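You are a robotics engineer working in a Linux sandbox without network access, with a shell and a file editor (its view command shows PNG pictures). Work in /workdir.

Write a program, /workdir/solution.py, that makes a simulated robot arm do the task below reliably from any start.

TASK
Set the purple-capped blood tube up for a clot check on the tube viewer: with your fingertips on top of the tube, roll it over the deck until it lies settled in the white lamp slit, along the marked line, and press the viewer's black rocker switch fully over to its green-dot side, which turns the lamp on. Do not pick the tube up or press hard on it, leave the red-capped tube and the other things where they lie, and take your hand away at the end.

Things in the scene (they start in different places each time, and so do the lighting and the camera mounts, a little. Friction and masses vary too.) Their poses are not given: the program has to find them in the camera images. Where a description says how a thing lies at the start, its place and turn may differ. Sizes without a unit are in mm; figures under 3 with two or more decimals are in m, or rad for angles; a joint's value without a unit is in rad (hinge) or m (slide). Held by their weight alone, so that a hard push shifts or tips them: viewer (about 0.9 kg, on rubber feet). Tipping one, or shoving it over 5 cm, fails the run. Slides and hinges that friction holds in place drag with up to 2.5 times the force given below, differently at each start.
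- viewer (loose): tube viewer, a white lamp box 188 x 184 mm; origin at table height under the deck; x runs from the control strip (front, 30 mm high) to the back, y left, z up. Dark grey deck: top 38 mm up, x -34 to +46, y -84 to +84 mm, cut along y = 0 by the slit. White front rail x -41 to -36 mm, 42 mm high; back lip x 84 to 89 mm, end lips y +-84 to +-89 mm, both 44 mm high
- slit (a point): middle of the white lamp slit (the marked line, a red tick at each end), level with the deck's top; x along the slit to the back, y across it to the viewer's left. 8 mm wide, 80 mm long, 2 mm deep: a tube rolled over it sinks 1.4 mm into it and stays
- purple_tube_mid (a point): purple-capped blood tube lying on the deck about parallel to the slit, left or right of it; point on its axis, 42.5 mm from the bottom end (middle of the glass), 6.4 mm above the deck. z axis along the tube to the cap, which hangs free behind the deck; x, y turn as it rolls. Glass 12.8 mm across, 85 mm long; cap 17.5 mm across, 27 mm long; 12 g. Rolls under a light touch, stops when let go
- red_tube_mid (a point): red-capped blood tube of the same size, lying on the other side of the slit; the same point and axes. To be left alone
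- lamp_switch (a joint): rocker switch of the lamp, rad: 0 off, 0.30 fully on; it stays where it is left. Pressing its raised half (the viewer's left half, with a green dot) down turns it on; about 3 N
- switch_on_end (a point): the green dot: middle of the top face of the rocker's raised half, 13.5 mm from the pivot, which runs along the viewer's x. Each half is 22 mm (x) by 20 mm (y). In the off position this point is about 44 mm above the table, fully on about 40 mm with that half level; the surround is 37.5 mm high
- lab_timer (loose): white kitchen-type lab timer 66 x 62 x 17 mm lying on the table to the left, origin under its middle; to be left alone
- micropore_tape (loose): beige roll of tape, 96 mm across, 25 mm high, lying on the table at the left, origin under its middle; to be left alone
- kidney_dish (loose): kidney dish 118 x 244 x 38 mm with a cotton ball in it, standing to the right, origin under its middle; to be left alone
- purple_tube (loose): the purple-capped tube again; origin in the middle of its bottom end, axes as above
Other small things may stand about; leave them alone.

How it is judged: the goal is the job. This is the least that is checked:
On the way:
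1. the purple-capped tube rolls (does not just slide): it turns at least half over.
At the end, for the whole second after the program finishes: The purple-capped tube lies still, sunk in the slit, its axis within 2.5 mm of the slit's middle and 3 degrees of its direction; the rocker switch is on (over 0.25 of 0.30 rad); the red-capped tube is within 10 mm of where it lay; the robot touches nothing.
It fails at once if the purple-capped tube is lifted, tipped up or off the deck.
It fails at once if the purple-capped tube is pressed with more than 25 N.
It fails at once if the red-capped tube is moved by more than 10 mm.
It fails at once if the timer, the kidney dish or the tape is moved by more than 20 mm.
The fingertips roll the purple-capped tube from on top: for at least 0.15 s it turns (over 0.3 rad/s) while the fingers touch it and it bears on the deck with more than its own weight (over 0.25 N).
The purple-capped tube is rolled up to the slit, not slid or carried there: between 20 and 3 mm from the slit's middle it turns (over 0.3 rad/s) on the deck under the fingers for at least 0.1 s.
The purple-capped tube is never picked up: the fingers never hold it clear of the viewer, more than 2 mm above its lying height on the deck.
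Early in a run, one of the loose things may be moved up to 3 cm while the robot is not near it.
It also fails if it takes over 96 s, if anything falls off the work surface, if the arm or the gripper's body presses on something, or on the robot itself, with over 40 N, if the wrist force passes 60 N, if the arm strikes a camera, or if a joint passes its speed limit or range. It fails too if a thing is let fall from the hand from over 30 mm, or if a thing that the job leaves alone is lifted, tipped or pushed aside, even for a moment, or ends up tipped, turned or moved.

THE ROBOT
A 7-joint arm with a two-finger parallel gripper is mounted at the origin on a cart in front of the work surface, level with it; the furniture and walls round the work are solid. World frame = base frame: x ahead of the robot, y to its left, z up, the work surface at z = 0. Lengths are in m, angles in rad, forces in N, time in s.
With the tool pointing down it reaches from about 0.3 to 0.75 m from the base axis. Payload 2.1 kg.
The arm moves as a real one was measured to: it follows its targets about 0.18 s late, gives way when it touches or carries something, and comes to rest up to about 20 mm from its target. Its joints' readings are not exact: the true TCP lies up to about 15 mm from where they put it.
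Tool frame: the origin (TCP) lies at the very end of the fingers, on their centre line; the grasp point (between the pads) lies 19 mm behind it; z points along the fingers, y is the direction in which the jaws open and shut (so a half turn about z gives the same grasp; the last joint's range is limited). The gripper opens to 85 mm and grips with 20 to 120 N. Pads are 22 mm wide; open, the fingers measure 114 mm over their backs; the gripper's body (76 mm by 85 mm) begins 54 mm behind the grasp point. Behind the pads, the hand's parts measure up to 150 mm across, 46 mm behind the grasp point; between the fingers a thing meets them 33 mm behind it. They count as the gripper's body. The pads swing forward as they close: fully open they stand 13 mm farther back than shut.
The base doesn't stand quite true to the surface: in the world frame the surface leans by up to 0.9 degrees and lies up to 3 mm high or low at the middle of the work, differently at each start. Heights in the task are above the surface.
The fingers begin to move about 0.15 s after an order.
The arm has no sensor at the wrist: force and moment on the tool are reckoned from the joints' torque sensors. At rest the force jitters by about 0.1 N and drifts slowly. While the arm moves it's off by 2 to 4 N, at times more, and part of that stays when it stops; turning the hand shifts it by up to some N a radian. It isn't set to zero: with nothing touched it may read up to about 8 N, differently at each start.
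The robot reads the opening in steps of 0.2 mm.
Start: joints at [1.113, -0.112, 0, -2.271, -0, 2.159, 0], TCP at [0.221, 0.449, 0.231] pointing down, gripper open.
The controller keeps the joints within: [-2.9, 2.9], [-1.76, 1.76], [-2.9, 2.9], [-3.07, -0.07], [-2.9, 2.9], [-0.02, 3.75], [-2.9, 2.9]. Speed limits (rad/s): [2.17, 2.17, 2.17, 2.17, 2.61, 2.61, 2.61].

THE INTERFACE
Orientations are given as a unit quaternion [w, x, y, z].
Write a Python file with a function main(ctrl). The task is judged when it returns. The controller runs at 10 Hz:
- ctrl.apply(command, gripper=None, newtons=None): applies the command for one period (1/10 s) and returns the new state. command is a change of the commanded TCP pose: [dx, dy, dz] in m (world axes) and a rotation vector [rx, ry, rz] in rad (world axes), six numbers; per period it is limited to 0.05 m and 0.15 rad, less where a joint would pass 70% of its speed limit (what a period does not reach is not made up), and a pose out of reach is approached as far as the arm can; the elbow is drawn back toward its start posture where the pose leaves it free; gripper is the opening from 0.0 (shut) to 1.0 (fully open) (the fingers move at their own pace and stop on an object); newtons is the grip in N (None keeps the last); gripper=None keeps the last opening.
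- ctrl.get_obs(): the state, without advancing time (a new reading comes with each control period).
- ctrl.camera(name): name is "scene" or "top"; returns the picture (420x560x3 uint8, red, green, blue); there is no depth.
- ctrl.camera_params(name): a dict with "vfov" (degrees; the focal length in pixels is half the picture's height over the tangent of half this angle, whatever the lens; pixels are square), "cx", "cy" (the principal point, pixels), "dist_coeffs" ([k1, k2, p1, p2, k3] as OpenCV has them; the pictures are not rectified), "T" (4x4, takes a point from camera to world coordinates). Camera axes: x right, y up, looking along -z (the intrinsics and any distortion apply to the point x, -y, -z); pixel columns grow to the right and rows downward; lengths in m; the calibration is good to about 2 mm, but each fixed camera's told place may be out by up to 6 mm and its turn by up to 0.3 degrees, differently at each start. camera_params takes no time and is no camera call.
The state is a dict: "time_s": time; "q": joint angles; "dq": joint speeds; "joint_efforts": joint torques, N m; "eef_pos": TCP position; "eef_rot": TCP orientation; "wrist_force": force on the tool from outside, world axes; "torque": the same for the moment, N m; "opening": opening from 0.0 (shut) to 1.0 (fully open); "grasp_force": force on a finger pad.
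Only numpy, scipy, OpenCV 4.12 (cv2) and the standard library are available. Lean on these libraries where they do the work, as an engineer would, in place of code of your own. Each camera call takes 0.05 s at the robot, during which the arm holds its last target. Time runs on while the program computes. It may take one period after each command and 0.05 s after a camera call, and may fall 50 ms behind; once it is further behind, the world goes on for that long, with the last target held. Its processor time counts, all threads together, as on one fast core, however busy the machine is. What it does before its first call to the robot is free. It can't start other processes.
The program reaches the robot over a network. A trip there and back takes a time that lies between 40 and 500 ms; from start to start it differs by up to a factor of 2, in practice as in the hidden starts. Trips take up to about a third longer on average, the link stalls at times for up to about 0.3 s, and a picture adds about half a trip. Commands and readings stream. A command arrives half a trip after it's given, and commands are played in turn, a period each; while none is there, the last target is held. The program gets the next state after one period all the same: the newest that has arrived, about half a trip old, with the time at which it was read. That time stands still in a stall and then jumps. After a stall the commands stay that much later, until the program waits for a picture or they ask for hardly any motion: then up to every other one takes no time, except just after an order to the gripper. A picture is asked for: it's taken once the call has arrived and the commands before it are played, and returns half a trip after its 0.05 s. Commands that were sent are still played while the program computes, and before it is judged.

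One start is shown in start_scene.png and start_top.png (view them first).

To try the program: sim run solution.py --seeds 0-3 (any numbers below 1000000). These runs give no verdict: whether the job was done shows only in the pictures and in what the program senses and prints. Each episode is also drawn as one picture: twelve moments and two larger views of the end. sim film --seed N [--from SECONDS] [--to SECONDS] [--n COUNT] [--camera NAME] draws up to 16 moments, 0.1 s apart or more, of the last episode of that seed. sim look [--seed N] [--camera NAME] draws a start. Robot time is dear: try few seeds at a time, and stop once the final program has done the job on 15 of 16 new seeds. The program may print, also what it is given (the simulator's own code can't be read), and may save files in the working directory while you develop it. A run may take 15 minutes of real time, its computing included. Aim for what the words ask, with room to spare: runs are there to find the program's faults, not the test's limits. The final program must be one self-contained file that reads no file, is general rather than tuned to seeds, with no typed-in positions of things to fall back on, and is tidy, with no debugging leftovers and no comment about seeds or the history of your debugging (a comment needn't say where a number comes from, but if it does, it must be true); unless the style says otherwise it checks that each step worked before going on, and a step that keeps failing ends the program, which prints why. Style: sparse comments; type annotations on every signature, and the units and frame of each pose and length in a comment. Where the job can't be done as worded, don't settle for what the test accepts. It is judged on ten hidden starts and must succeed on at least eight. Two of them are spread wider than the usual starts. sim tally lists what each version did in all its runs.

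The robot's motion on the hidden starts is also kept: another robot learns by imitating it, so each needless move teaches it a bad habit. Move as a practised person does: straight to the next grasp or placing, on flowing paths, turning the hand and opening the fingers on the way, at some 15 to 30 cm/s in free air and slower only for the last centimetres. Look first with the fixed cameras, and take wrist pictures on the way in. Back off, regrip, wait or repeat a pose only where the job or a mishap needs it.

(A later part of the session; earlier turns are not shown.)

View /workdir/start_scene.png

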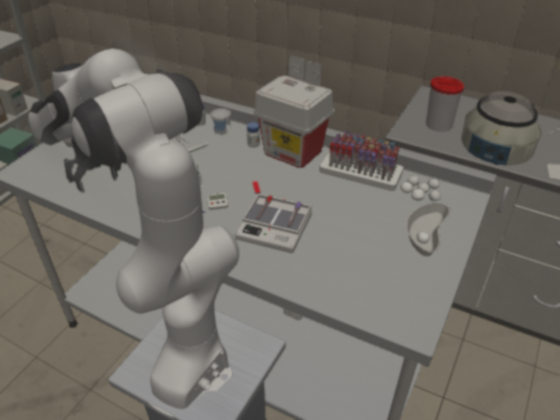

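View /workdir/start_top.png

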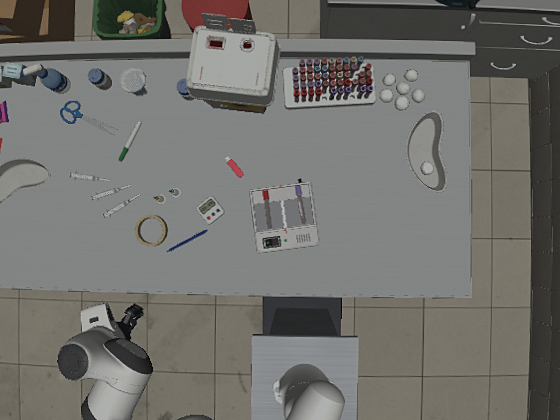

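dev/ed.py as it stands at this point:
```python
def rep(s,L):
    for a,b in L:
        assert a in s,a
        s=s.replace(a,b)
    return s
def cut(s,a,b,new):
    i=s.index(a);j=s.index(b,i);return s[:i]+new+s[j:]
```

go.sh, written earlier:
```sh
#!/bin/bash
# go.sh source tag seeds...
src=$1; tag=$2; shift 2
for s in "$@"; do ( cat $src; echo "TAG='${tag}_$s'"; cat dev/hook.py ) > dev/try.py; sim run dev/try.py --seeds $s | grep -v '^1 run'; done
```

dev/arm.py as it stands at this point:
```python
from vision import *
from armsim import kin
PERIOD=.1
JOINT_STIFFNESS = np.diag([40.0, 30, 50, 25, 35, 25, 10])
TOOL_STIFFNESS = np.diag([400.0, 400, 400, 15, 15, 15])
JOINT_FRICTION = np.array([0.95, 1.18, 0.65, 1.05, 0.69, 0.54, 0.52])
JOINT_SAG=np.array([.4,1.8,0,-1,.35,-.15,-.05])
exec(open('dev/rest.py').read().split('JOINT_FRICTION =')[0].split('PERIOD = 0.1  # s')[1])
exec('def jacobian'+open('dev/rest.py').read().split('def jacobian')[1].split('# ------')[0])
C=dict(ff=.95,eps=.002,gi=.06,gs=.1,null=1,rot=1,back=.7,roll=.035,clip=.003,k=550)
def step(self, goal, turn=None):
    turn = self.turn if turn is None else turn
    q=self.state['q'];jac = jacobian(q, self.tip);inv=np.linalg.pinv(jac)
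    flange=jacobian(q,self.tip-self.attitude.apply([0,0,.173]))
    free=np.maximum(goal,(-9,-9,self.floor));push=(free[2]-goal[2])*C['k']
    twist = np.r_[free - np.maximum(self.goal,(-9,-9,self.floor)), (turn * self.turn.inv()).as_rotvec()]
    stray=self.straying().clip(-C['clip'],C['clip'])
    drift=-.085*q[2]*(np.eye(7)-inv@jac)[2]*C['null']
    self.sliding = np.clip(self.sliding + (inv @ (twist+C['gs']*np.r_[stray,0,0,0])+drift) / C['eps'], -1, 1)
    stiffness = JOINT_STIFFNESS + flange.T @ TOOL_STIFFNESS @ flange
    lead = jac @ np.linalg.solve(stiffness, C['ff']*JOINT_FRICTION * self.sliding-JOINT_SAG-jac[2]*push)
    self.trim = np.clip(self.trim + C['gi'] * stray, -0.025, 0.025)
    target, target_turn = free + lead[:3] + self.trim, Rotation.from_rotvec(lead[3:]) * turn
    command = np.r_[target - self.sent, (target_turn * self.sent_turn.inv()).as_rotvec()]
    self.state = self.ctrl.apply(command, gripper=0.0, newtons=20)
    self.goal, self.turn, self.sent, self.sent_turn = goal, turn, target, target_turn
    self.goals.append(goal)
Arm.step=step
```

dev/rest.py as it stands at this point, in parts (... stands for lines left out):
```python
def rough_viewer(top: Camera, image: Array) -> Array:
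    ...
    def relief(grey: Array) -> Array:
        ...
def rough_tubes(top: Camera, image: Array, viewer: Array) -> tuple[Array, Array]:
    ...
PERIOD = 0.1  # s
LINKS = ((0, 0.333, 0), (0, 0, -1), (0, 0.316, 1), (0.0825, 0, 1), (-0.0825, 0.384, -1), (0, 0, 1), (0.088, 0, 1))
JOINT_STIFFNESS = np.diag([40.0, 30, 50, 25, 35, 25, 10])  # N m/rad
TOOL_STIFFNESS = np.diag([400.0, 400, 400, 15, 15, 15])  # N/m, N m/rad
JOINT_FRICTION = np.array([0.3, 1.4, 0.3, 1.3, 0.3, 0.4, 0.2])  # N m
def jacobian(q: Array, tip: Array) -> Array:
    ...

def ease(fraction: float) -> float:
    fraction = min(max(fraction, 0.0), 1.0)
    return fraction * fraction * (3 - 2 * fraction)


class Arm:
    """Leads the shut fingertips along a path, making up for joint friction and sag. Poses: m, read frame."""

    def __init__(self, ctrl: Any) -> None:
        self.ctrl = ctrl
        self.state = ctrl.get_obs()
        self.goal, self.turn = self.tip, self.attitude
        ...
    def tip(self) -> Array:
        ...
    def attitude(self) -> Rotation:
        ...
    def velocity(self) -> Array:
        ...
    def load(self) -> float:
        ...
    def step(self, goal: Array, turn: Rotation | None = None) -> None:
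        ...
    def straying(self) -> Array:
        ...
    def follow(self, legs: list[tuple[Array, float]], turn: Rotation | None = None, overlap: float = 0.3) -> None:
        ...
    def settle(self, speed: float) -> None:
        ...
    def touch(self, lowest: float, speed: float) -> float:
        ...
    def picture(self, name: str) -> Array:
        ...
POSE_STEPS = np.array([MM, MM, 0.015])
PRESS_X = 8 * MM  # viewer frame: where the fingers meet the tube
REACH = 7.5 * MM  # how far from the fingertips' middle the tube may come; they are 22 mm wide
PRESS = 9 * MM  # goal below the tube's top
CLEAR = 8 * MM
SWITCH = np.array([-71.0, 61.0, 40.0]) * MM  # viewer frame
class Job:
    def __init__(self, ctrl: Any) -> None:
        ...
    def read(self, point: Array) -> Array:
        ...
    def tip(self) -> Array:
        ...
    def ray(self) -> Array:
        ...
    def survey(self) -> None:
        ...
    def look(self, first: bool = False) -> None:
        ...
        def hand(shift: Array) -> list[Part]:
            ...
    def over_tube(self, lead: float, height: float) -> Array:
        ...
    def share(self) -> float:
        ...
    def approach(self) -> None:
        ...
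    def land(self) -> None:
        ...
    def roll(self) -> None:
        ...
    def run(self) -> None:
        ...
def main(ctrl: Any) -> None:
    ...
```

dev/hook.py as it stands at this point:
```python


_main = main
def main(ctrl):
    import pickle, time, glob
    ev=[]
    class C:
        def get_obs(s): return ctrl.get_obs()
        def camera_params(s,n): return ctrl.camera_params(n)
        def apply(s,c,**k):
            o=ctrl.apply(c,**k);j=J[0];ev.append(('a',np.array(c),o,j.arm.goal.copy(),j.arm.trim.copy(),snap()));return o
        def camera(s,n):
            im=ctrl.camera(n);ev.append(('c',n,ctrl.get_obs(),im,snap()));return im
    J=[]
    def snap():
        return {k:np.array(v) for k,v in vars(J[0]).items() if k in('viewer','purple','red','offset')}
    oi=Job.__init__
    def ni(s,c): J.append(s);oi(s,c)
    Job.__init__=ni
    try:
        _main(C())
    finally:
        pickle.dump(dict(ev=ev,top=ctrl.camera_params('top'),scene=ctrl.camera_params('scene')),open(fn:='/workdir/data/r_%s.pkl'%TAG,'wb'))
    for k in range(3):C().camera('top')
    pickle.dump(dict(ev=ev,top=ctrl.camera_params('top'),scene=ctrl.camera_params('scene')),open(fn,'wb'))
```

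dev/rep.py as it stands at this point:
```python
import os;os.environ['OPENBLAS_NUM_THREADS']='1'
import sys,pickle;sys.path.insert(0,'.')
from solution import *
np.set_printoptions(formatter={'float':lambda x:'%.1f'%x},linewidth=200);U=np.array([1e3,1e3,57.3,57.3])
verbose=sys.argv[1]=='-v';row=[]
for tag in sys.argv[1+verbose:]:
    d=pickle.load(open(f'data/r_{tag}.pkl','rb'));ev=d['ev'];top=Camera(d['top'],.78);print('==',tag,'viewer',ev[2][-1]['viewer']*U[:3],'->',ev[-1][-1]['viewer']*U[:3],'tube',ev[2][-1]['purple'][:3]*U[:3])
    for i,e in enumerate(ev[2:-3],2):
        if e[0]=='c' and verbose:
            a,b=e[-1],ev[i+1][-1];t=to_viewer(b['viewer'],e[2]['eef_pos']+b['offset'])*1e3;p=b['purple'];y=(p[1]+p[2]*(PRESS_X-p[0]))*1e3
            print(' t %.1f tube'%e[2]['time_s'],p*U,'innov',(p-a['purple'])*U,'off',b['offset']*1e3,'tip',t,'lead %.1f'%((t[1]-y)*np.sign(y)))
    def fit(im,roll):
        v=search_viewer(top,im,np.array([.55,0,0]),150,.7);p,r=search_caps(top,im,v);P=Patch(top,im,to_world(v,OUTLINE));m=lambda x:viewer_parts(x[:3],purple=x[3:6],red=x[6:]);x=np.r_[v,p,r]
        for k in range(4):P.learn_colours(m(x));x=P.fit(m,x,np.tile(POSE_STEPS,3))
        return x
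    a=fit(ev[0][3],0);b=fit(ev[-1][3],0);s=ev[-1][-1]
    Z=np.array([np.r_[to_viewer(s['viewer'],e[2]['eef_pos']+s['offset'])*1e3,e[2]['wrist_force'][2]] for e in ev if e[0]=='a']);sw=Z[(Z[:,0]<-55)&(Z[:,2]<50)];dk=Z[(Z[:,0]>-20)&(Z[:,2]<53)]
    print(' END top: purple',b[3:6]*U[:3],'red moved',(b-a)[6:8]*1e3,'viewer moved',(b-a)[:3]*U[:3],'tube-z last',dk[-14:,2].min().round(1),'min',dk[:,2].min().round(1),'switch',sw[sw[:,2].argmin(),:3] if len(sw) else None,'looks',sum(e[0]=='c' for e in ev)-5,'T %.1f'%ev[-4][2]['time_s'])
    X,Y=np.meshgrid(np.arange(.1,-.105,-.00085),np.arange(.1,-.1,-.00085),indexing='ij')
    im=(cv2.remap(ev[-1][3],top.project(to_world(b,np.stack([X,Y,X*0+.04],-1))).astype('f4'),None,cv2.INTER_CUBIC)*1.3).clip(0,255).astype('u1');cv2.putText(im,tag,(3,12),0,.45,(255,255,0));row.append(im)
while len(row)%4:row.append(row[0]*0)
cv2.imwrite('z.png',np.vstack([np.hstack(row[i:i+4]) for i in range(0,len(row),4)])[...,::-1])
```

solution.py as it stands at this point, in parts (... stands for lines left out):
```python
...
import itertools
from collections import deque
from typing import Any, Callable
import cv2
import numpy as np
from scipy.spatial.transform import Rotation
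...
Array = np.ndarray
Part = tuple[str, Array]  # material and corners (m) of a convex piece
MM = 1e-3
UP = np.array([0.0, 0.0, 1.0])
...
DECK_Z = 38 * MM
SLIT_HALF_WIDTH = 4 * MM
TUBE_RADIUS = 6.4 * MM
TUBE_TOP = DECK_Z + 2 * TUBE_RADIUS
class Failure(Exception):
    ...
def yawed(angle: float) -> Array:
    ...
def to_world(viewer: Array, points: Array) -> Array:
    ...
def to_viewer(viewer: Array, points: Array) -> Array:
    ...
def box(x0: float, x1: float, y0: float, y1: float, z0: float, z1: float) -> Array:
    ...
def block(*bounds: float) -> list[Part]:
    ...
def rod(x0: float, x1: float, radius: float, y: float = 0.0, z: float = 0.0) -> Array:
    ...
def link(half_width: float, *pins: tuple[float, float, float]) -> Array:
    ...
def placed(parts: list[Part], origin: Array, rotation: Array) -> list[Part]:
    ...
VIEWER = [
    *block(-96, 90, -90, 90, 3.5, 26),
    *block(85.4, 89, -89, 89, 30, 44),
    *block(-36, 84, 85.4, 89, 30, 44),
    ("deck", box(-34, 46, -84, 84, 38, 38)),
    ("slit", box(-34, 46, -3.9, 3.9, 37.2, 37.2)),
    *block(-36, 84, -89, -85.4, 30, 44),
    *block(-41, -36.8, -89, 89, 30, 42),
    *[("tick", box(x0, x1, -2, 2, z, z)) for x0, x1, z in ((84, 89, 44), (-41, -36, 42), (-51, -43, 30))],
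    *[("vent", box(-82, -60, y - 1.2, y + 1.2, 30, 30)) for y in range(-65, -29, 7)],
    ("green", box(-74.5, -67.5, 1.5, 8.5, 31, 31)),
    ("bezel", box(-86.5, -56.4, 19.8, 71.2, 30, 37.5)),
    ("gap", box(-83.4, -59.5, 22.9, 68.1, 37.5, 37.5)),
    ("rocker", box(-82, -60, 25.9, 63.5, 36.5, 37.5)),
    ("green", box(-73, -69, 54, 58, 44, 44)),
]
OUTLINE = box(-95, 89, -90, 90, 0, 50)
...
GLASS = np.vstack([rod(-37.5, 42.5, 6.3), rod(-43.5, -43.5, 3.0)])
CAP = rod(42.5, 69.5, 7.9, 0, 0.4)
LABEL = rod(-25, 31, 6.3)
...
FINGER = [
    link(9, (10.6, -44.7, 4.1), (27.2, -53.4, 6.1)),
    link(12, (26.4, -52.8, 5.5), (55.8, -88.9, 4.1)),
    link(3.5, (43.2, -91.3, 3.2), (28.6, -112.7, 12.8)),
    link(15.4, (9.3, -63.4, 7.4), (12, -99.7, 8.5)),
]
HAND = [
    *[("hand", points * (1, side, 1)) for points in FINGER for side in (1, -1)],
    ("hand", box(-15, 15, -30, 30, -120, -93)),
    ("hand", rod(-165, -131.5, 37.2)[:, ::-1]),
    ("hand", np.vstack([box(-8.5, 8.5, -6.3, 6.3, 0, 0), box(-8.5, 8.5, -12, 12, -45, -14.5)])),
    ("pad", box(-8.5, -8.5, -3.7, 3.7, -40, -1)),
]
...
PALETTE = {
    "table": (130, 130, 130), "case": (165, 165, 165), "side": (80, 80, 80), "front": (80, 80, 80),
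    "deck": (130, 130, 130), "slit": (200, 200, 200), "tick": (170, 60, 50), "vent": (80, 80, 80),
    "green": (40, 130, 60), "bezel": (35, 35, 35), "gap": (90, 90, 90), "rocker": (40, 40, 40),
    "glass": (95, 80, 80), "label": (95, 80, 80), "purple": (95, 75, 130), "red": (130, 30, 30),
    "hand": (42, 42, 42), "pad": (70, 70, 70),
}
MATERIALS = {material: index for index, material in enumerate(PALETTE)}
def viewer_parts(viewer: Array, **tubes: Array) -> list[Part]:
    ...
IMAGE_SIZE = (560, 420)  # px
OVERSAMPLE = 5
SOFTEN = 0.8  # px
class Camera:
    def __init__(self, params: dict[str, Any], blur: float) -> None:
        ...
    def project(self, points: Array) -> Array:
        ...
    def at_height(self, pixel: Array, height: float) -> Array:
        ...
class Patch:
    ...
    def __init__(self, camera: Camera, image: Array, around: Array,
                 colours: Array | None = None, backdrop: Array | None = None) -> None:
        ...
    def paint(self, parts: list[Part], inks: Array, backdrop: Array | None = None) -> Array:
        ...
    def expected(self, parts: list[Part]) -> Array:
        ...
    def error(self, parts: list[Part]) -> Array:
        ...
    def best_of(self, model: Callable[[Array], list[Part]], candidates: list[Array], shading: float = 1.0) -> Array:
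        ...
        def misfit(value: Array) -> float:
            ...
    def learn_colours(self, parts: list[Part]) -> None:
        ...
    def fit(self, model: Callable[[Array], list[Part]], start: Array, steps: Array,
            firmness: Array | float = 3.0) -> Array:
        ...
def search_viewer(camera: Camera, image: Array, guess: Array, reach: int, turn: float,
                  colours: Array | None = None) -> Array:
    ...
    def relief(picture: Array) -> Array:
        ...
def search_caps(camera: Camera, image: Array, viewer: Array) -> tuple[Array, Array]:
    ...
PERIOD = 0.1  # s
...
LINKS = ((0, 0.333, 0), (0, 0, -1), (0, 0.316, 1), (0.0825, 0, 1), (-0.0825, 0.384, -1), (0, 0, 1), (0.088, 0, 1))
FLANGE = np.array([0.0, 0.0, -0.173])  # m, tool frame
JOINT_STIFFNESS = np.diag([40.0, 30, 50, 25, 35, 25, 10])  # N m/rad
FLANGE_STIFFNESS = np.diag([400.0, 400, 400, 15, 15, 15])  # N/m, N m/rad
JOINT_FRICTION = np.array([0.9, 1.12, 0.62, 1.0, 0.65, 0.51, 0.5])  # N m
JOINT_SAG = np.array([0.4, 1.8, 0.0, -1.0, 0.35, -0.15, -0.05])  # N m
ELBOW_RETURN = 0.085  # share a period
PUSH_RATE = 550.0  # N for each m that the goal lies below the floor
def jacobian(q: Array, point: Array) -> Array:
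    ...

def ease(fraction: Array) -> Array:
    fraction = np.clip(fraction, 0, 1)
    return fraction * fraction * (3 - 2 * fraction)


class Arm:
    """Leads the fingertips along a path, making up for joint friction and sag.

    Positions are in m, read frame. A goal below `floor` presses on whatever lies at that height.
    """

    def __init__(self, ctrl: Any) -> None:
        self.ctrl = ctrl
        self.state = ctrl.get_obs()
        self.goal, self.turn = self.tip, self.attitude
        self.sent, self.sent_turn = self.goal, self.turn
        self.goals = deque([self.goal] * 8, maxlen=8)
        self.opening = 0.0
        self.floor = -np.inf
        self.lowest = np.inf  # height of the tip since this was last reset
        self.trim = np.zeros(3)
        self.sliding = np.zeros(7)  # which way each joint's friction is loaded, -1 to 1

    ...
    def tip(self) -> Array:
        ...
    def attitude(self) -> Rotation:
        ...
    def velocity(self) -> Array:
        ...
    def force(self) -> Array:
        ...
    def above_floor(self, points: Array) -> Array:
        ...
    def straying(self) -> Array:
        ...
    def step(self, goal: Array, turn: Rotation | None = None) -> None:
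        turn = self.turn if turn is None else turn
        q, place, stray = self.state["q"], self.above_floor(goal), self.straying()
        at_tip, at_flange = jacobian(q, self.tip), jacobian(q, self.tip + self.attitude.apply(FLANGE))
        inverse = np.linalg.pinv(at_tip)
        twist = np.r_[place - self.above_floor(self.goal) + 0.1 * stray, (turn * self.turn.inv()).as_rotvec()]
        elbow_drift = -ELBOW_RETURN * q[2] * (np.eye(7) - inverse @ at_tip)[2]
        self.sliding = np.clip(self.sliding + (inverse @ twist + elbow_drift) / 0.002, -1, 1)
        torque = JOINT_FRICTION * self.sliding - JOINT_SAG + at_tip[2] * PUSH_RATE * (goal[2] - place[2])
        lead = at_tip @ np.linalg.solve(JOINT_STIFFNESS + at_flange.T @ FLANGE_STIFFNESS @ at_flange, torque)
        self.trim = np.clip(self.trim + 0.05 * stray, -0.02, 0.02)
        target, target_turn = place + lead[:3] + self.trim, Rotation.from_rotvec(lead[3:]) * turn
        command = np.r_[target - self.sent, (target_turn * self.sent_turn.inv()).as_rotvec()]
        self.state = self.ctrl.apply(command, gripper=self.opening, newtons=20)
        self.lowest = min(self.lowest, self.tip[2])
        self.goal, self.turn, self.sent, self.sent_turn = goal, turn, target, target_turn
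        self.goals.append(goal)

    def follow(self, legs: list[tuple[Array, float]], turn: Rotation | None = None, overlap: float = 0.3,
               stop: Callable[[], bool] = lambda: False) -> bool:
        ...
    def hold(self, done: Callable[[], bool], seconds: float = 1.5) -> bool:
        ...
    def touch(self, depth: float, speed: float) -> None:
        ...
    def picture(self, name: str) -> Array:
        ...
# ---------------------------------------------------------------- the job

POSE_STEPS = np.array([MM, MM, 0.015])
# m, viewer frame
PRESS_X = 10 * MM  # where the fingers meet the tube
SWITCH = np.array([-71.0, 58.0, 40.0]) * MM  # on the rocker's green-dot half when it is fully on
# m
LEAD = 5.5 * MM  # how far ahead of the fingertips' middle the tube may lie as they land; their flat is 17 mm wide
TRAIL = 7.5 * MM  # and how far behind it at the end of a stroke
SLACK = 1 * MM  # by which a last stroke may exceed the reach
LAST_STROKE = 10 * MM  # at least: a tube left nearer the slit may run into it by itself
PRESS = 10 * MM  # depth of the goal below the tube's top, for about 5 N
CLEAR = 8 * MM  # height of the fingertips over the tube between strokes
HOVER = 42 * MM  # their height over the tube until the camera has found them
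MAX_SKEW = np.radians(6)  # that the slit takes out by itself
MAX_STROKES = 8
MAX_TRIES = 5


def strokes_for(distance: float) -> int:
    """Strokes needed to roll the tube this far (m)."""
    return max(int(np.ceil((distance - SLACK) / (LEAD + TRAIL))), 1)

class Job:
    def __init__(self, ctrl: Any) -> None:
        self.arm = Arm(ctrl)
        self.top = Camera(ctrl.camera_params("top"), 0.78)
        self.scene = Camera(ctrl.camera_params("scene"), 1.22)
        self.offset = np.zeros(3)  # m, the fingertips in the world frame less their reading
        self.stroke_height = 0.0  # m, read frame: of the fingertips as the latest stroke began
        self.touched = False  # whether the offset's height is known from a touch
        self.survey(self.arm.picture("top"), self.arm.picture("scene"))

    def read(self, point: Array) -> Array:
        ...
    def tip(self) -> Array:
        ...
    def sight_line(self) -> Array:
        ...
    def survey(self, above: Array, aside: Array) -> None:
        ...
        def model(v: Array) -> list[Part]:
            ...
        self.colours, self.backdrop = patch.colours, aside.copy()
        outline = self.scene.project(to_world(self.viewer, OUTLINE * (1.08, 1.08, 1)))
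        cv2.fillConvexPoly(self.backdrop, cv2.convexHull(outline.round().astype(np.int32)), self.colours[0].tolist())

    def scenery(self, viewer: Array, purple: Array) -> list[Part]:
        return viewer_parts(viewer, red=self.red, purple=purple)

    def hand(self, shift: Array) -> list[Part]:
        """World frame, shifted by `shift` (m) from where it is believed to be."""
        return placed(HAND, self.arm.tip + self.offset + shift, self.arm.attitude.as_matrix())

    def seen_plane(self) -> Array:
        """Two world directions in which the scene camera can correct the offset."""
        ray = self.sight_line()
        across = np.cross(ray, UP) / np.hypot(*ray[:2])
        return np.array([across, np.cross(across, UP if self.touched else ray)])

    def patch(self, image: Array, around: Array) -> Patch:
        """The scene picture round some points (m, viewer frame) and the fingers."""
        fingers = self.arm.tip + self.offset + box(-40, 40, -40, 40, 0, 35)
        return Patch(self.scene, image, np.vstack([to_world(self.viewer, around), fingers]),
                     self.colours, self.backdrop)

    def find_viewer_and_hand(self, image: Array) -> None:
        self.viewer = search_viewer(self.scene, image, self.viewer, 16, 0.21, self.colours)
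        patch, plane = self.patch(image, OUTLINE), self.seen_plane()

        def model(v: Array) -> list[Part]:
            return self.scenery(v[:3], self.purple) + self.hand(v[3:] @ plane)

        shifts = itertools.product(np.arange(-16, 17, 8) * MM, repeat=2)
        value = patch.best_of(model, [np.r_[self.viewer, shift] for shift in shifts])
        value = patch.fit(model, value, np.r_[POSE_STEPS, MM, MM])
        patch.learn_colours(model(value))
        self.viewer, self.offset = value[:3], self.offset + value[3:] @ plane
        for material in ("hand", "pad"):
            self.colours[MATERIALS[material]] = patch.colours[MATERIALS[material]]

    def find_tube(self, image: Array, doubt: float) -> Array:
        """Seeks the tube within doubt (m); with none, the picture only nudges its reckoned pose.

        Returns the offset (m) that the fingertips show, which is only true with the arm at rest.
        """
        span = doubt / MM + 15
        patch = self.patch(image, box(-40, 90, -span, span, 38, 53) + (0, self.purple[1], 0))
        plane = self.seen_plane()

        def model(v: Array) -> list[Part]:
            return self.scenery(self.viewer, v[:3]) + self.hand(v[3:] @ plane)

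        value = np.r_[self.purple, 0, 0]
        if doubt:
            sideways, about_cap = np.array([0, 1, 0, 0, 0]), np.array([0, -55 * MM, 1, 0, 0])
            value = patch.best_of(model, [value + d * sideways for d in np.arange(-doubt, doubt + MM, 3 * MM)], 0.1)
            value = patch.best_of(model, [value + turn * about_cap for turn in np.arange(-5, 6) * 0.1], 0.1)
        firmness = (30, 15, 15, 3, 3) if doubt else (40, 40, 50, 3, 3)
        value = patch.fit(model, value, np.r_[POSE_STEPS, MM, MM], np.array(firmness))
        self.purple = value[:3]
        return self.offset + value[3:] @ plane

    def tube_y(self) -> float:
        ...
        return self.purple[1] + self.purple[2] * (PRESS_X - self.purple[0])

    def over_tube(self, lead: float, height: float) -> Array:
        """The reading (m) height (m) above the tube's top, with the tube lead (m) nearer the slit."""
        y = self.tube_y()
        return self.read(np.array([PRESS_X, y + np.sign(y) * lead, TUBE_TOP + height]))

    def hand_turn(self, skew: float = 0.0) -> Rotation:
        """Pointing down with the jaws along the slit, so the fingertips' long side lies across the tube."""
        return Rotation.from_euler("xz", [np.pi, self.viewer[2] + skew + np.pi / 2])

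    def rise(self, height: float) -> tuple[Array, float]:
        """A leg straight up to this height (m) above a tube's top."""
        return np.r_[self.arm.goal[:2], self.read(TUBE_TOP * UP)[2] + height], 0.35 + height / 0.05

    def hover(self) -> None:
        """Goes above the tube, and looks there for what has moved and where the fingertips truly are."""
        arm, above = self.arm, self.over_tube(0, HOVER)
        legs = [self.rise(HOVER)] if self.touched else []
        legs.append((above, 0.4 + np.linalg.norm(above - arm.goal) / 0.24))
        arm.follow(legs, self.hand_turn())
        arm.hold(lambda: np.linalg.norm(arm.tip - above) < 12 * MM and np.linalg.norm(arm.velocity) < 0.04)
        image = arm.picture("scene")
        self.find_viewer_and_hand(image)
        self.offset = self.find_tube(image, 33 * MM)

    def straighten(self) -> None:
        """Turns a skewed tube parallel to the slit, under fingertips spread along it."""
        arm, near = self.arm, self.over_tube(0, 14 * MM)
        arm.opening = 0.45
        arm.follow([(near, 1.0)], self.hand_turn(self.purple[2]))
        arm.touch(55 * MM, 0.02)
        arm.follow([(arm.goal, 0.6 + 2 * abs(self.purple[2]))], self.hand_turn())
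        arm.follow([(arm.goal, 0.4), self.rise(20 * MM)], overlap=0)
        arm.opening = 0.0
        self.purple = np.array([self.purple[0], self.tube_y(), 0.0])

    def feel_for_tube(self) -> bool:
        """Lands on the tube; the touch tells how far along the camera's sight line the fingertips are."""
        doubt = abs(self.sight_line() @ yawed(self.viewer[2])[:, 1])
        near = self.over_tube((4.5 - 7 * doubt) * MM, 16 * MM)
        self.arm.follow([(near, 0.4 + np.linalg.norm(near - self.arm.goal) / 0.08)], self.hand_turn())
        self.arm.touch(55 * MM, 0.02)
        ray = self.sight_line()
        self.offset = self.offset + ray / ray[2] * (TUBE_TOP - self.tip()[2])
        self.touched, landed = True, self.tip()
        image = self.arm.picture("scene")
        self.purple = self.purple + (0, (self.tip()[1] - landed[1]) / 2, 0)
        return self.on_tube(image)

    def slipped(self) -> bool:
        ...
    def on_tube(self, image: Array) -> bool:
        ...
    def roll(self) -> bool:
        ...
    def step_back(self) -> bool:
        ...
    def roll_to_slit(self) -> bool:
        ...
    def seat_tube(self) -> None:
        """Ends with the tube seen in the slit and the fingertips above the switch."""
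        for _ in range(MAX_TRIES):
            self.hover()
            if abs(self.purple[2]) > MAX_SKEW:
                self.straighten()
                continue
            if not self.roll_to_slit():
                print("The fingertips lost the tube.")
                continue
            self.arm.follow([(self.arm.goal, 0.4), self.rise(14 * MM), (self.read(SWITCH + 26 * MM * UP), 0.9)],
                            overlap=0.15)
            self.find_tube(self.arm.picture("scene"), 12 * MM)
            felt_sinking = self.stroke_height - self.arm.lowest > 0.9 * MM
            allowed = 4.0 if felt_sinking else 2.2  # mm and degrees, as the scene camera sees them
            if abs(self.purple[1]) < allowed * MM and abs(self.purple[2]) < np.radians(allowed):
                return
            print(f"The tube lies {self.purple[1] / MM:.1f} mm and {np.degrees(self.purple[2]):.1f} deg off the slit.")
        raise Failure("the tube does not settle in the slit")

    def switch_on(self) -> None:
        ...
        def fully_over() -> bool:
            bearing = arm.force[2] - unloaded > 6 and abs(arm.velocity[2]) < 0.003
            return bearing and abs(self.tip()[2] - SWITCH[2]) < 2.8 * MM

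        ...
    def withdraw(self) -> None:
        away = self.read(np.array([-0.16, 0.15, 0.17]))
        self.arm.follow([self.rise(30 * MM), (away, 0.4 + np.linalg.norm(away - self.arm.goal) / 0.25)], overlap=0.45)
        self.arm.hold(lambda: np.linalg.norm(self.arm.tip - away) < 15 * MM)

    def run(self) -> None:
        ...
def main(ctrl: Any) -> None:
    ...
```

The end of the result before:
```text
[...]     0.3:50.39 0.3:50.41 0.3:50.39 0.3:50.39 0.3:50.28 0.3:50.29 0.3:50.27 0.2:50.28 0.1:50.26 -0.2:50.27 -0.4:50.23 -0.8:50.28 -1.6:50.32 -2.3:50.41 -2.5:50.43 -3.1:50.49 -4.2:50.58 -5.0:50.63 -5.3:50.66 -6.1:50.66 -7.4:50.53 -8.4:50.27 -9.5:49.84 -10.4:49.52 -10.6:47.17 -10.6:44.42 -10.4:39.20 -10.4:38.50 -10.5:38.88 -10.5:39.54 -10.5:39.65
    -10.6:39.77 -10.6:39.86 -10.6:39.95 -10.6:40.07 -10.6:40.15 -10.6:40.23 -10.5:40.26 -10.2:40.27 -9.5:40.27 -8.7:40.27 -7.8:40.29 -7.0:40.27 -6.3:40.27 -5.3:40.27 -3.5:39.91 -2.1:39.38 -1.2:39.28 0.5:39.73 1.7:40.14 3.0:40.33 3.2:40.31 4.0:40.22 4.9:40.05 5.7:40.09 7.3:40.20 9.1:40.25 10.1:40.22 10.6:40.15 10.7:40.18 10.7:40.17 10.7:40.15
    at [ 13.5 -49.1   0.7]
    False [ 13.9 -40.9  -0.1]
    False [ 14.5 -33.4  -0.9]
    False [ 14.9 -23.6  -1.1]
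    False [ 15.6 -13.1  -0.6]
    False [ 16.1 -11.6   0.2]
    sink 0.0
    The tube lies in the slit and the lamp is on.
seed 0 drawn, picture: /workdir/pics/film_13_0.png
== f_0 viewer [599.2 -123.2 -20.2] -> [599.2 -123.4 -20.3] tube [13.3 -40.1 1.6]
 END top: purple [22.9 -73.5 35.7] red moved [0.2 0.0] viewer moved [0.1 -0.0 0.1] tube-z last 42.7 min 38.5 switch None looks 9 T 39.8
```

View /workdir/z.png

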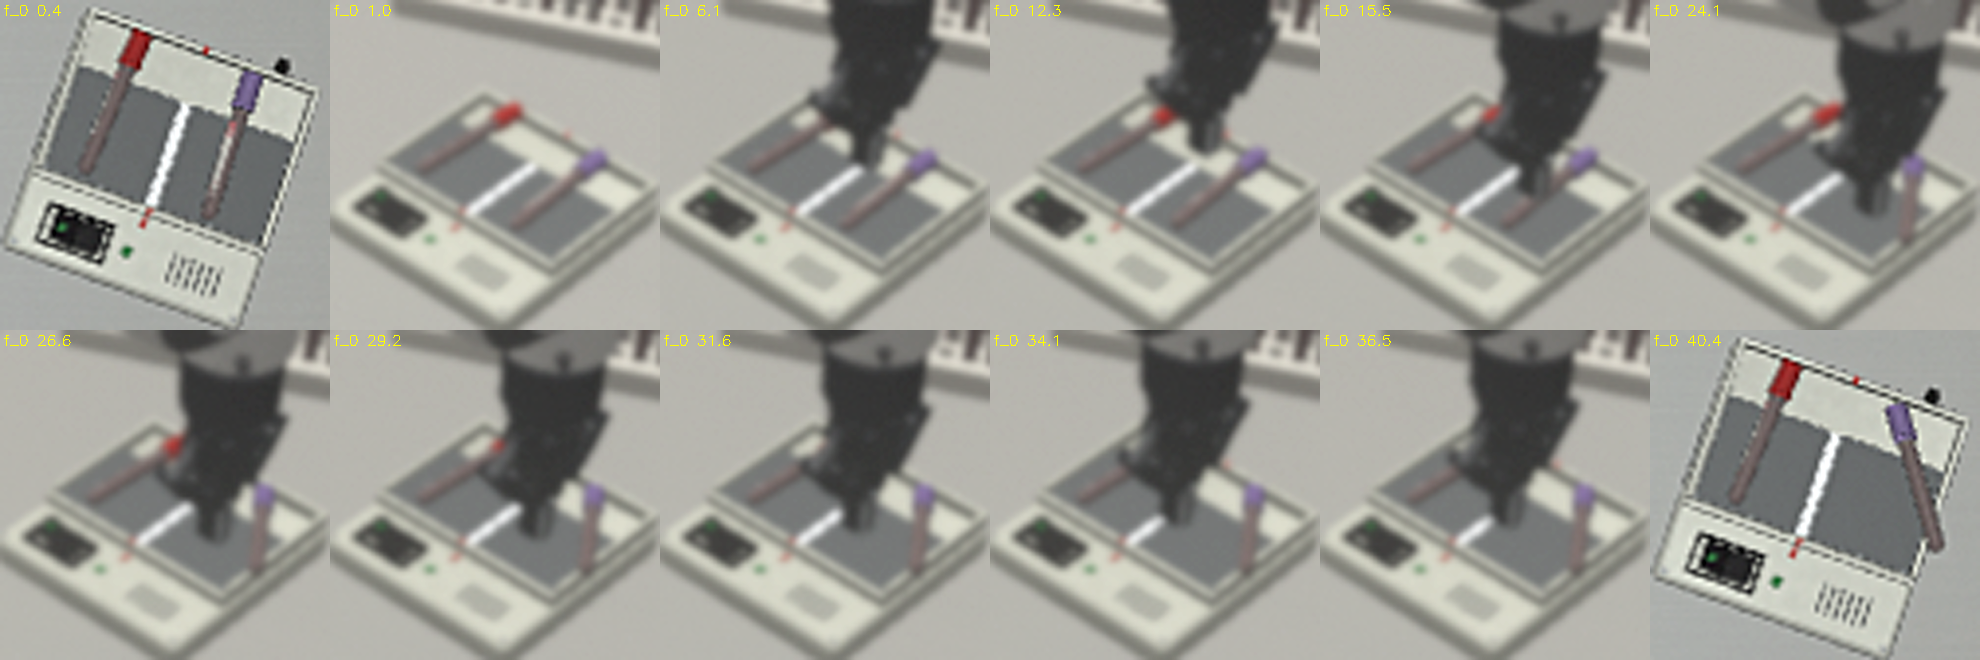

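```bash
cd /workdir; python3 - <<'E'
import sys;sys.path.insert(0,'dev')
from ed import *
s=open('dev/part2.py').read()
s=cut(s,"\n    def straighten","\n    def feel_for_tube","""        if abs(self.purple[2]) > MAX_SKEW:
            raise Failure("the tube lies too far askew to be rolled into the slit")
""")
s=rep(s,[("        self.opening = 0.0\n",""),("gripper=self.opening","gripper=0.0"),("Leads the fingertips","Leads the shut fingertips"),("def hand_turn(self, skew: float = 0.0)","def hand_turn(self)"),("+ skew + np.pi","+ np.pi"),
("            if abs(self.purple[2]) > MAX_SKEW:\n                self.straighten()\n                continue\n",""),("np.radians(6)  # that the slit takes out by itself","np.radians(10)"),("MAX_TRIES = 5","MAX_TRIES = 3")])
open('dev/part2.py','w').write(s)
E
cat dev/part1.py dev/part2.py > solution.py
(cat solution.py; cat <<'E'

def run(self):
    arm=self.arm;U=(1e3,1e3,57.3);np.set_printoptions(precision=1,suppress=True)
    p0=self.purple*U;self.hover();print('top',p0,'hover',self.purple*U)
    print(self.feel_for_tube(),self.tip()*1e3,self.purple*U,'ray',self.sight_line()@yawed(self.viewer[2])*100)
    s=self.tip();y=self.tube_y()
    def rel():t=self.tip();return (y+(t[1]-s[1])/2-t[1])*1e3,t[2]*1e3
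    def go(r,T):
        arm.follow([(self.read(np.array([s[0],s[1]+2*(y-s[1]-r*1e-3),TUBE_TOP-PRESS])),T)]);arm.hold(lambda:False,.7);return rel()
    for w in (1,-1):
        L=[go(w*4,1.2)]
        for r in (6,7,8,9,10,11,12):
            L.append(go(w*r,.3))
            if max(a[1] for a in L)-L[-1][1]>.3:break
        print(' '.join('%.1f:%.2f'%a for a in L))
    go(0,1.);self.purple[1]+=(self.tip()[1]-s[1])/2;p=self.purple*U;self.find_tube(arm.picture('scene'),.003);print(p,self.purple*U)
    self.withdraw()
Job.run=run
E
) > dev/edge.py; dev/go.sh dev/edge.py g 11 79 6; python3 dev/rep.py g_11 g_79 g_6
```

```text
seed 11: ran (29.47 s, 0.48 s of it while the program computed)
  peaks (forces smoothed over 0.04 s; joint_speed as a share of its limit): {'wrist_N': 9.32, 'joint_speed': 0.3}
  printed:
    top [13.2 51.4 -1.8] hover [12.7 51.7 -2.5]
    True [ 3.8 48.7 50.7] [12.6 52.8 -2.5] ray [ 57.9  52.3 -62.5]
    3.7:50.57 6.8:50.58 7.5:50.47 9.1:50.04
    -4.6:50.85 -6.1:50.88 -6.2:50.87 -7.8:50.88 -9.5:50.80 -10.0:50.75 -11.1:49.91
    [12.6 56.3 -2.5] [11.9 42.  24.4]
    The tube lies in the slit and the lamp is on.
seed 11 drawn, picture: /workdir/pics/film_14_11.png
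seed 79: ran (27.37 s, 0.5 s of it while the program computed)
  peaks (forces smoothed over 0.04 s; joint_speed as a share of its limit): {'wrist_N': 11.98, 'joint_speed': 0.33}
  printed:
    top [ 10.3 -46.3  -0.6] hover [ 10.4 -46.6  -1. ]
    True [ 16.3 -41.   50.5] [ 10.8 -46.2  -1. ] ray [ 62.1  47.7 -62.1]
    4.4:50.62 6.3:50.56 6.9:50.51 8.2:50.40 9.8:50.01
    -4.7:50.71 -6.3:50.75 -6.5:50.74 -7.6:50.74 -9.3:50.58 -10.5:50.23
    [ 10.8 -51.6  -1. ] [ 11.5 -50.5  -1.9]
    The tube lies in the slit and the lamp is on.
seed 79 drawn, picture: /workdir/pics/film_15_79.png
seed 6: ran (27.33 s, 0.46 s of it while the program computed)
  peaks (forces smoothed over 0.04 s; joint_speed as a share of its limit): {'wrist_N': 9.34, 'joint_speed': 0.34}
  printed:
    top [14.4 48.8 -1.1] hover [14.1 49.6 -1.8]
    True [21.1 61.9 50. ] [14.  51.1 -1.9] ray [ 62.7  42.  -65.6]
    4.7:50.69 6.4:50.67 6.9:50.62 7.9:50.62 9.4:50.41 11.2:49.94
    -4.5:50.83 -6.3:50.87 -7.1:50.87 -8.5:50.72 -9.6:50.41
    [14.  39.5 -1.9] [14.2 39.8 -2.8]
    The tube lies in the slit and the lamp is on.
seed 6 drawn, picture: /workdir/pics/film_16_6.png
== g_11 viewer [597.7 -15.7 -18.7] -> [597.5 -15.7 -18.7] tube [13.2 51.4 -1.8]
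 END top: purple [11.0 40.6 27.3] red moved [-0.1 0.1] viewer moved [-0.0 -0.0 -0.1] tube-z last 39.9 min 39.9 switch None looks 3 T 26.2
== g_79 viewer [648.4 -16.1 -18.5] -> [648.3 -16.1 -18.5] tube [10.3 -46.3 -0.6]
 END top: purple [12.3 -50.9 -0.5] red moved [0.1 -0.4] viewer moved [0.0 0.0 -0.0] tube-z last 50.6 min 50.0 switch None looks 3 T 24.8
== g_6 viewer [521.2 38.0 -5.1] -> [521.2 38.0 -5.1] tube [14.4 48.8 -1.1]
 END top: purple [14.5 39.6 -1.3] red moved [0.1 0.0] viewer moved [0.1 -0.0 -0.0] tube-z last 50.7 min 49.8 switch None looks 3 T 24.4
```

```bash
cd /workdir; python3 -c "
import pickle,glob,numpy as np
np.set_printoptions(precision=1,suppress=True)
for f in 'b_7 c_9 c_0 c_1 d_60 d_91 d_13 g_11 g_79 g_6'.split():
  d=pickle.load(open(f'data/r_{f}.pkl','rb'));ev=d['ev'];I=[i for i,e in enumerate(ev) if e[0]=='c'];a=ev[I[2]+1][-1];b=ev[I[3]+1][-1]
  r=np.r_[b['viewer'][:2],.05]-d['scene']['T'][:3,3];r/=np.linalg.norm(r)
  print(f,b['viewer'][:2]*1e3,a['offset']*1e3,b['offset']*1e3,'along %.1f'%(b['offset']@r*1e3))
"
```

```text
b_7 [618.8 174.9] [-7.7  2.2 -8.1] [ -4.4   3.5 -12.1] along 5.5
c_9 [ 665.3 -111.8] [-8.7  8.7 -6.8] [-5.4 11.4 -8.9] along 4.2
c_0 [ 599.5 -123.4] [-7.3  2.4 -7.7] [ -5.4   3.  -10.1] along 3.4
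c_1 [509.6  14.9] [-5.5  4.3 -3.8] [-1.5  6.9 -8. ] along 6.6
d_60 [ 537.6 -221.1] [-7.   2.9 -7.2] [-4.6  3.9 -9.1] along 3.6
d_91 [438.1 166.7] [-9.8  3.5 -7.6] [-13.2  -0.3  -4.4] along -5.5
d_13 [676.5 167.9] [-5.7  2.7 -5.3] [-0.9  4.8 -9.7] along 7.0
g_11 [597.5 -15.7] [-11.8   4.9 -11.7] [-18.4   1.   -7. ] along -8.5
g_79 [648.3 -16.1] [-3.1  1.3 -3.3] [ 3.3  4.6 -9.6] along 9.7
g_6 [521.2  38. ] [-4.6  9.7  0.6] [  6.8  15.1 -10.6] along 16.6
```

```bash
cd /workdir; python3 - <<'E'
import sys;sys.path.insert(0,'dev')
from ed import *
s=open('dev/part2.py').read()
s=cut(s,"    def seen_plane","    def patch(","")
s=rep(s,[("""    def hand(self, shift: Array) -> list[Part]:
        \"\"\"World frame, shifted by `shift` (m) from where it is believed to be.\"\"\"
        return placed(HAND, self.arm.tip + self.offset + shift,""","""    def hand(self, shift: Array) -> list[Part]:
        \"\"\"The hand, shifted by x, y (m, world frame) from where it is believed to be.\"\"\"
        return placed(HAND, self.arm.tip + self.offset + (*shift, 0),"""),
("patch, plane = self.patch(image, OUTLINE), self.seen_plane()","patch = self.patch(image, OUTLINE)"),("        plane = self.seen_plane()\n",""),("v[3:] @ plane","v[3:]"),("value[3:] @ plane","(*value[3:], 0)"),
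("self.offset = np.zeros(3)  #","self.offset = -DROOP * UP  #"),("        self.touched = False  # whether the offset's height is known from a touch\n",""),
("        self.touched, landed = True, self.tip()\n","        landed = self.tip()\n"),
("legs = [self.rise(HOVER)] if self.touched else []","legs = [self.rise(HOVER)] if arm.goal[2] < above[2] else []"),
("TRAIL = 7.5","TRAIL = 6.5"),("their flat is 17 mm wide","their flat is 16 mm wide"),("HOVER = 42","HOVER = 36"),("(4.5 - 7 * doubt) * MM, 16 * MM","(5 - 6 * doubt) * MM, 14 * MM"),
("PRESS = 10 * MM","DROOP = 9 * MM  # by which the fingertips hang below their reading, until a touch tells better\nPRESS = 10 * MM"),
("MAX_STROKES = 8","MAX_STROKES = 9"),
("bearing and abs(self.tip()[2] - SWITCH[2]) < 2.8 * MM","bearing and -5 * MM < self.tip()[2] - SWITCH[2] < 3.3 * MM"),
("""        return np.r_[self.arm.goal[:2], self.read(TUBE_TOP * UP)[2] + height], 0.35 + height / 0.05""","""        end = np.maximum(self.arm.goal, (-np.inf, -np.inf, TUBE_TOP + height - self.offset[2]))
        return end, 0.35 + height / 0.05"""),
("        self.arm.hold(lambda: np.linalg.norm(self.arm.tip - away) < 15 * MM)\n",""),
])
open('dev/part2.py','w').write(s)
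s=open('dev/hook.py').read().replace("    for k in range(3):C().camera('top')","    for k in range(3):C().camera('top')");
E
cat dev/part1.py dev/part2.py > solution.py
cat > dev/t10.py <<'E'
import os;os.environ['OPENBLAS_NUM_THREADS']='1'
import sys,pickle;sys.path.insert(0,'.')
from solution import *
from multiprocessing import Pool
np.set_printoptions(formatter={'float':lambda x:'%5.1f'%x},linewidth=200);U=np.array([1e3,1e3,57.3])
def f(tag):
    d=pickle.load(open(f'data/r_{tag}.pkl','rb'));P=[e for e in d['ev'] if e[0]=='c'];I=[i for i,e in enumerate(d['ev']) if e[0]=='c']
    class C:
        k=-1
        def get_obs(s):return P[max(s.k,0)][2]
        def camera_params(s,n):return d[n]
        def camera(s,n):s.k+=1;return P[s.k][3]
    j=Job(C());im=j.arm.picture('');v,p,o,c=j.viewer,j.purple,j.offset,j.colours.copy();R=[];rng=np.random.default_rng(0)
    for k in range(13):
        j.viewer=v+(0<k<9)*np.array([.03*np.cos(k*.785),.03*np.sin(k*.785),rng.uniform(-.17,.17)]);j.purple=p+(k>8)*np.array([0,rng.uniform(-.03,.03),0]);j.offset=o+(k>0)*np.r_[rng.uniform(-.008,.008,2),0];j.colours=c.copy()
        j.find_viewer_and_hand(im);j.offset=j.find_tube(im,.033);R.append(np.r_[j.viewer*U,j.purple*U,j.offset[:2]*1e3])
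    R=np.array(R);return tag,abs(R-R[0]).max(0),R[0,6:]-d['ev'][I[3]+1][-1]['offset'][:2]*1e3
with Pool(4) as p:
    for r in p.map(f,'b_7 c_9 c_0 c_1 d_60 d_91 d_13 g_11 g_79 g_6'.split()):print(*r)
E
python3 dev/t10.py; dev/go.sh solution.py h 13 6 91 11; python3 dev/replay.py h_13 h_6 h_91 h_11;  python3 dev/rep.py h_13 h_6 h_91 h_11
```

View /workdir/z.png

```text
b_7 [  0.2   0.3   0.2   0.2   1.0   0.9   0.2   0.1] [ -2.7  -0.9]
c_9 [  0.1   0.3   0.1   0.1   0.4   0.3   0.2   0.1] [ -1.1  -1.9]
c_0 [  0.2   0.3   0.2   0.2   0.9   0.7   0.2   0.1] [ -0.7   0.0]
c_1 [  0.2   0.2   0.2   0.1   0.7   0.1   0.4   0.2] [  0.9  -0.3]
d_60 [  0.1   0.2   0.1   0.1   0.7   0.1   0.4   0.1] [ -1.6  -0.9]
d_91 [  0.3   0.4   0.2   0.1   0.9   0.9   0.2   0.1] [  5.5   4.9]
d_13 [  0.2   0.2   0.4   0.1   0.6   0.6   0.2   0.1] [ -0.7   0.2]
g_11 [  0.2   0.2   0.2   0.2   0.7   0.4   0.1   0.1] [  3.3   2.4]
g_79 [  0.2   0.3   0.2   0.1   0.7   0.5   0.3   0.1] [  0.8  -0.7]
g_6 [  0.1   0.2   0.1   0.1   0.6   0.2   0.1   0.1] [ -1.3   0.3]
seed 13: ran (28.12 s, 0.31 s of it while the program computed)
  peaks (forces smoothed over 0.04 s; joint_speed as a share of its limit): {'wrist_N': 11.81, 'joint_speed': 0.3}
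  printed:
    The tube lies in the slit and the lamp is on.
seed 13 drawn, picture: /workdir/pics/film_17_13.png
seed 6: ran (29.82 s, 0.38 s of it while the program computed)
  peaks (forces smoothed over 0.04 s; joint_speed as a share of its limit): {'wrist_N': 13.76, 'joint_speed': 0.34}
  printed:
    The tube lies in the slit and the lamp is on.
seed 6 drawn, picture: /workdir/pics/film_18_6.png
seed 91: ran (33.98 s, 0.44 s of it while the program computed)
  peaks (forces smoothed over 0.04 s; joint_speed as a share of its limit): {'wrist_N': 12.65, 'joint_speed': 0.3}
  printed:
    The tube lies in the slit and the lamp is on.
seed 91 drawn, picture: /workdir/pics/film_19_91.png
seed 11: ran (32.21 s, 0.53 s of it while the program computed)
  peaks (forces smoothed over 0.04 s; joint_speed as a share of its limit): {'wrist_N': 10.63, 'joint_speed': 0.29}
  printed:
    The tube lies in the slit and the lamp is on.
seed 11 drawn, picture: /workdir/pics/film_20_11.png
== h_13
[ 14.0 -42.5  -3.2]
 t  5.1  hover 0.15 [ 14.0 -43.5  -3.2] innov [  0.0  -1.0  -0.0] doff [ -1.5   5.1   0.0] tip [  7.8 -36.4  87.9] lead -6.9
 t  7.9  touch 0.03 [ 14.0 -43.5  -3.1] innov [  0.0  -0.1   0.0] doff [ -0.7  -1.3   0.0] tip [ 10.0 -44.2  50.6] lead 0.9
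 t 10.9  touch 0.01 [ 14.3 -35.1  -3.4] innov [  0.3  -0.3  -0.1] doff [  0.2   0.2   0.0] tip [  9.2 -40.4  50.6] lead 5.5
 t 14.4  touch 0.03 [ 14.4 -23.2  -3.4] innov [  0.1  -0.0  -0.0] doff [ -1.0  -0.1   0.0] tip [  8.2 -29.1  50.6] lead 6.2
 t 17.9  touch 0.01 [ 14.7 -10.9  -3.4] innov [  0.3  -0.1  -0.0] doff [  0.1   0.2   0.0] tip [  9.5 -15.8  50.8] lead 5.2
 t 21.3 switch 0.06 [ 15.0  -2.8   1.7] innov [  0.3  -2.5   5.1] doff [  5.0  -2.8   0.0] tip [-67.3  61.4  66.8] lead -64.3
== h_6
[ 14.4  48.8  -1.1]
 t  4.6  hover 0.26 [ 14.2  49.6  -1.8] innov [ -0.2   0.8  -0.7] doff [  5.3  15.5   0.0] tip [ 13.6  64.9  88.8] lead 15.2
 t  7.4  touch 0.03 [ 14.2  49.7  -1.7] innov [ -0.1   0.1   0.1] doff [ -0.3  -1.1   0.0] tip [ 11.2  54.2  50.5] lead 4.4
 t 10.7  touch 0.03 [ 14.4  39.9  -1.8] innov [  0.0  -0.1  -0.0] doff [ -0.1   0.6   0.0] tip [  9.1  44.7  50.7] lead 4.7
 t 14.0  touch 0.02 [ 14.3  28.6  -1.9] innov [ -0.1  -0.3  -0.1] doff [ -0.0  -0.1   0.0] tip [  9.6  33.7  50.7] lead 4.9
 t 17.4  touch 0.03 [ 14.3  17.6  -2.0] innov [ -0.0  -0.4  -0.1] doff [  0.2  -0.0   0.0] tip [  9.8  23.0  50.7] lead 5.3
 t 20.4  touch 0.03 [ 14.4   9.3  -2.1] innov [  0.1  -0.5  -0.1] doff [  0.4  -0.1   0.0] tip [  9.8  15.5  50.6] lead 6.0
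 t 23.6 switch 0.11 [ 14.2   0.1  -1.6] innov [ -0.2   0.2   0.5] doff [  4.7  -2.9   0.0] tip [-66.3  58.4  67.8] lead 58.2
== h_91
[ 13.2  56.0   3.3]
 t  4.2  hover 0.30 [ 13.1  55.3   3.1] innov [ -0.1  -0.8  -0.2] doff [ -7.7   4.9   0.0] tip [  3.7  61.0  89.5] lead 5.9
 t  7.6  touch 0.03 [ 13.0  55.7   3.2] innov [ -0.1   0.4   0.1] doff [ -0.8  -2.0   0.0] tip [  5.5  55.2  50.6] lead -0.4
 t 10.7  touch 0.03 [ 13.0  52.6   2.9] innov [  0.0   0.1   0.1] doff [ -0.5   0.9   0.0] tip [  8.8  57.2  50.9] lead 4.8
 t 13.8  touch 0.03 [ 13.1  41.5   3.0] innov [  0.1   0.2   0.1] doff [ -0.9   0.0   0.0] tip [  8.0  45.4  50.9] lead 4.0
 t 17.5  touch 0.02 [ 13.3  30.7   2.9] innov [  0.2  -0.3  -0.1] doff [ -0.0   0.0   0.0] tip [  9.1  35.7  50.9] lead 5.2
 t 20.9  touch 0.02 [ 13.5  19.5   3.0] innov [  0.2   0.0   0.1] doff [ -0.2   0.1   0.0] tip [  9.0  24.4  50.9] lead 5.0
 t 24.1  touch 0.03 [ 13.5   9.8   2.8] innov [  0.0  -0.4  -0.2] doff [  0.1   0.4   0.0] tip [  9.4  15.2  51.0] lead 5.6
 t 27.4 switch 0.15 [ 13.5  -3.1   1.5] innov [ -0.1  -3.3  -1.3] doff [ 13.1  -1.9   0.0] tip [-59.6  61.5  67.4] lead -64.7
== h_11
[ 13.2  51.4  -1.8]
 t  5.5  hover 0.18 [ 12.8  51.6  -2.5] innov [ -0.4   0.1  -0.7] doff [-14.9   3.5   0.0] tip [ -2.5  51.3  86.7] lead -0.4
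 t  8.8  touch 0.02 [ 12.6  52.0  -2.3] innov [ -0.2   0.4   0.2] doff [ -1.0  -1.8   0.0] tip [  6.6  52.5  50.5] lead 0.4
 t 12.0  touch 0.02 [ 12.4  46.5  -2.5] innov [ -0.2  -0.1  -0.0] doff [ -0.3   0.8   0.0] tip [  9.2  52.7  50.8] lead 6.0
 t 15.5  touch 0.02 [ 12.2  33.6  -2.6] innov [ -0.2  -0.4  -0.1] doff [  0.1   0.3   0.0] tip [ 10.0  40.2  50.7] lead 6.5
 t 18.9  touch 0.02 [ 12.0  21.2  -2.6] innov [ -0.2  -0.2  -0.0] doff [  0.4   0.2   0.0] tip [ 10.3  27.4  50.6] lead 6.1
 t 22.3  touch 0.02 [ 12.0   9.6  -2.6] innov [ -0.0  -0.3   0.0] doff [ -0.2   0.1   0.0] tip [  9.7  15.5  50.6] lead 5.8
 t 25.5 switch 0.07 [ 11.1  -1.1  -0.5] innov [ -0.8  -1.0   2.2] doff [  5.3  -5.4   0.0] tip [-64.9  58.4  67.1] lead -59.4
== h_13 viewer [676.5 167.9 -10.1] -> [676.5 168.1 -10.2] tube [14.0 -42.5 -3.2]
 END top: purple [15.0 0.2 0.4] red moved [-0.0 0.2] viewer moved [0.0 -0.1 -0.0] tube-z last 49.1 min 49.1 switch [-72.3 63.4 40.2] looks 6 T 24.8
== h_6 viewer [521.2 38.0 -5.1] -> [521.2 38.0 -5.1] tube [14.4 48.8 -1.1]
 END top: purple [14.0 -0.0 -0.1] red moved [0.2 -0.0] viewer moved [0.1 0.0 -0.1] tube-z last 48.9 min 48.9 switch [-71.1 60.6 39.7] looks 7 T 26.8
== h_91 viewer [437.5 167.5 -9.3] -> [437.6 166.5 -8.7] tube [13.2 56.0 3.3]
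 END top: purple [14.2 0.3 0.0] red moved [0.1 0.1] viewer moved [-0.0 -0.1 -0.1] tube-z last 49.3 min 49.3 switch [-70.7 59.9 39.0] looks 8 T 30.8
== h_11 viewer [597.7 -15.7 -18.7] -> [597.5 -15.7 -18.7] tube [13.2 51.4 -1.8]
 END top: purple [10.3 -1.8 1.2] red moved [0.1 -0.0] viewer moved [-0.0 0.2 -0.2] tube-z last 48.8 min 48.8 switch [-71.8 62.4 38.1] looks 7 T 28.9
```

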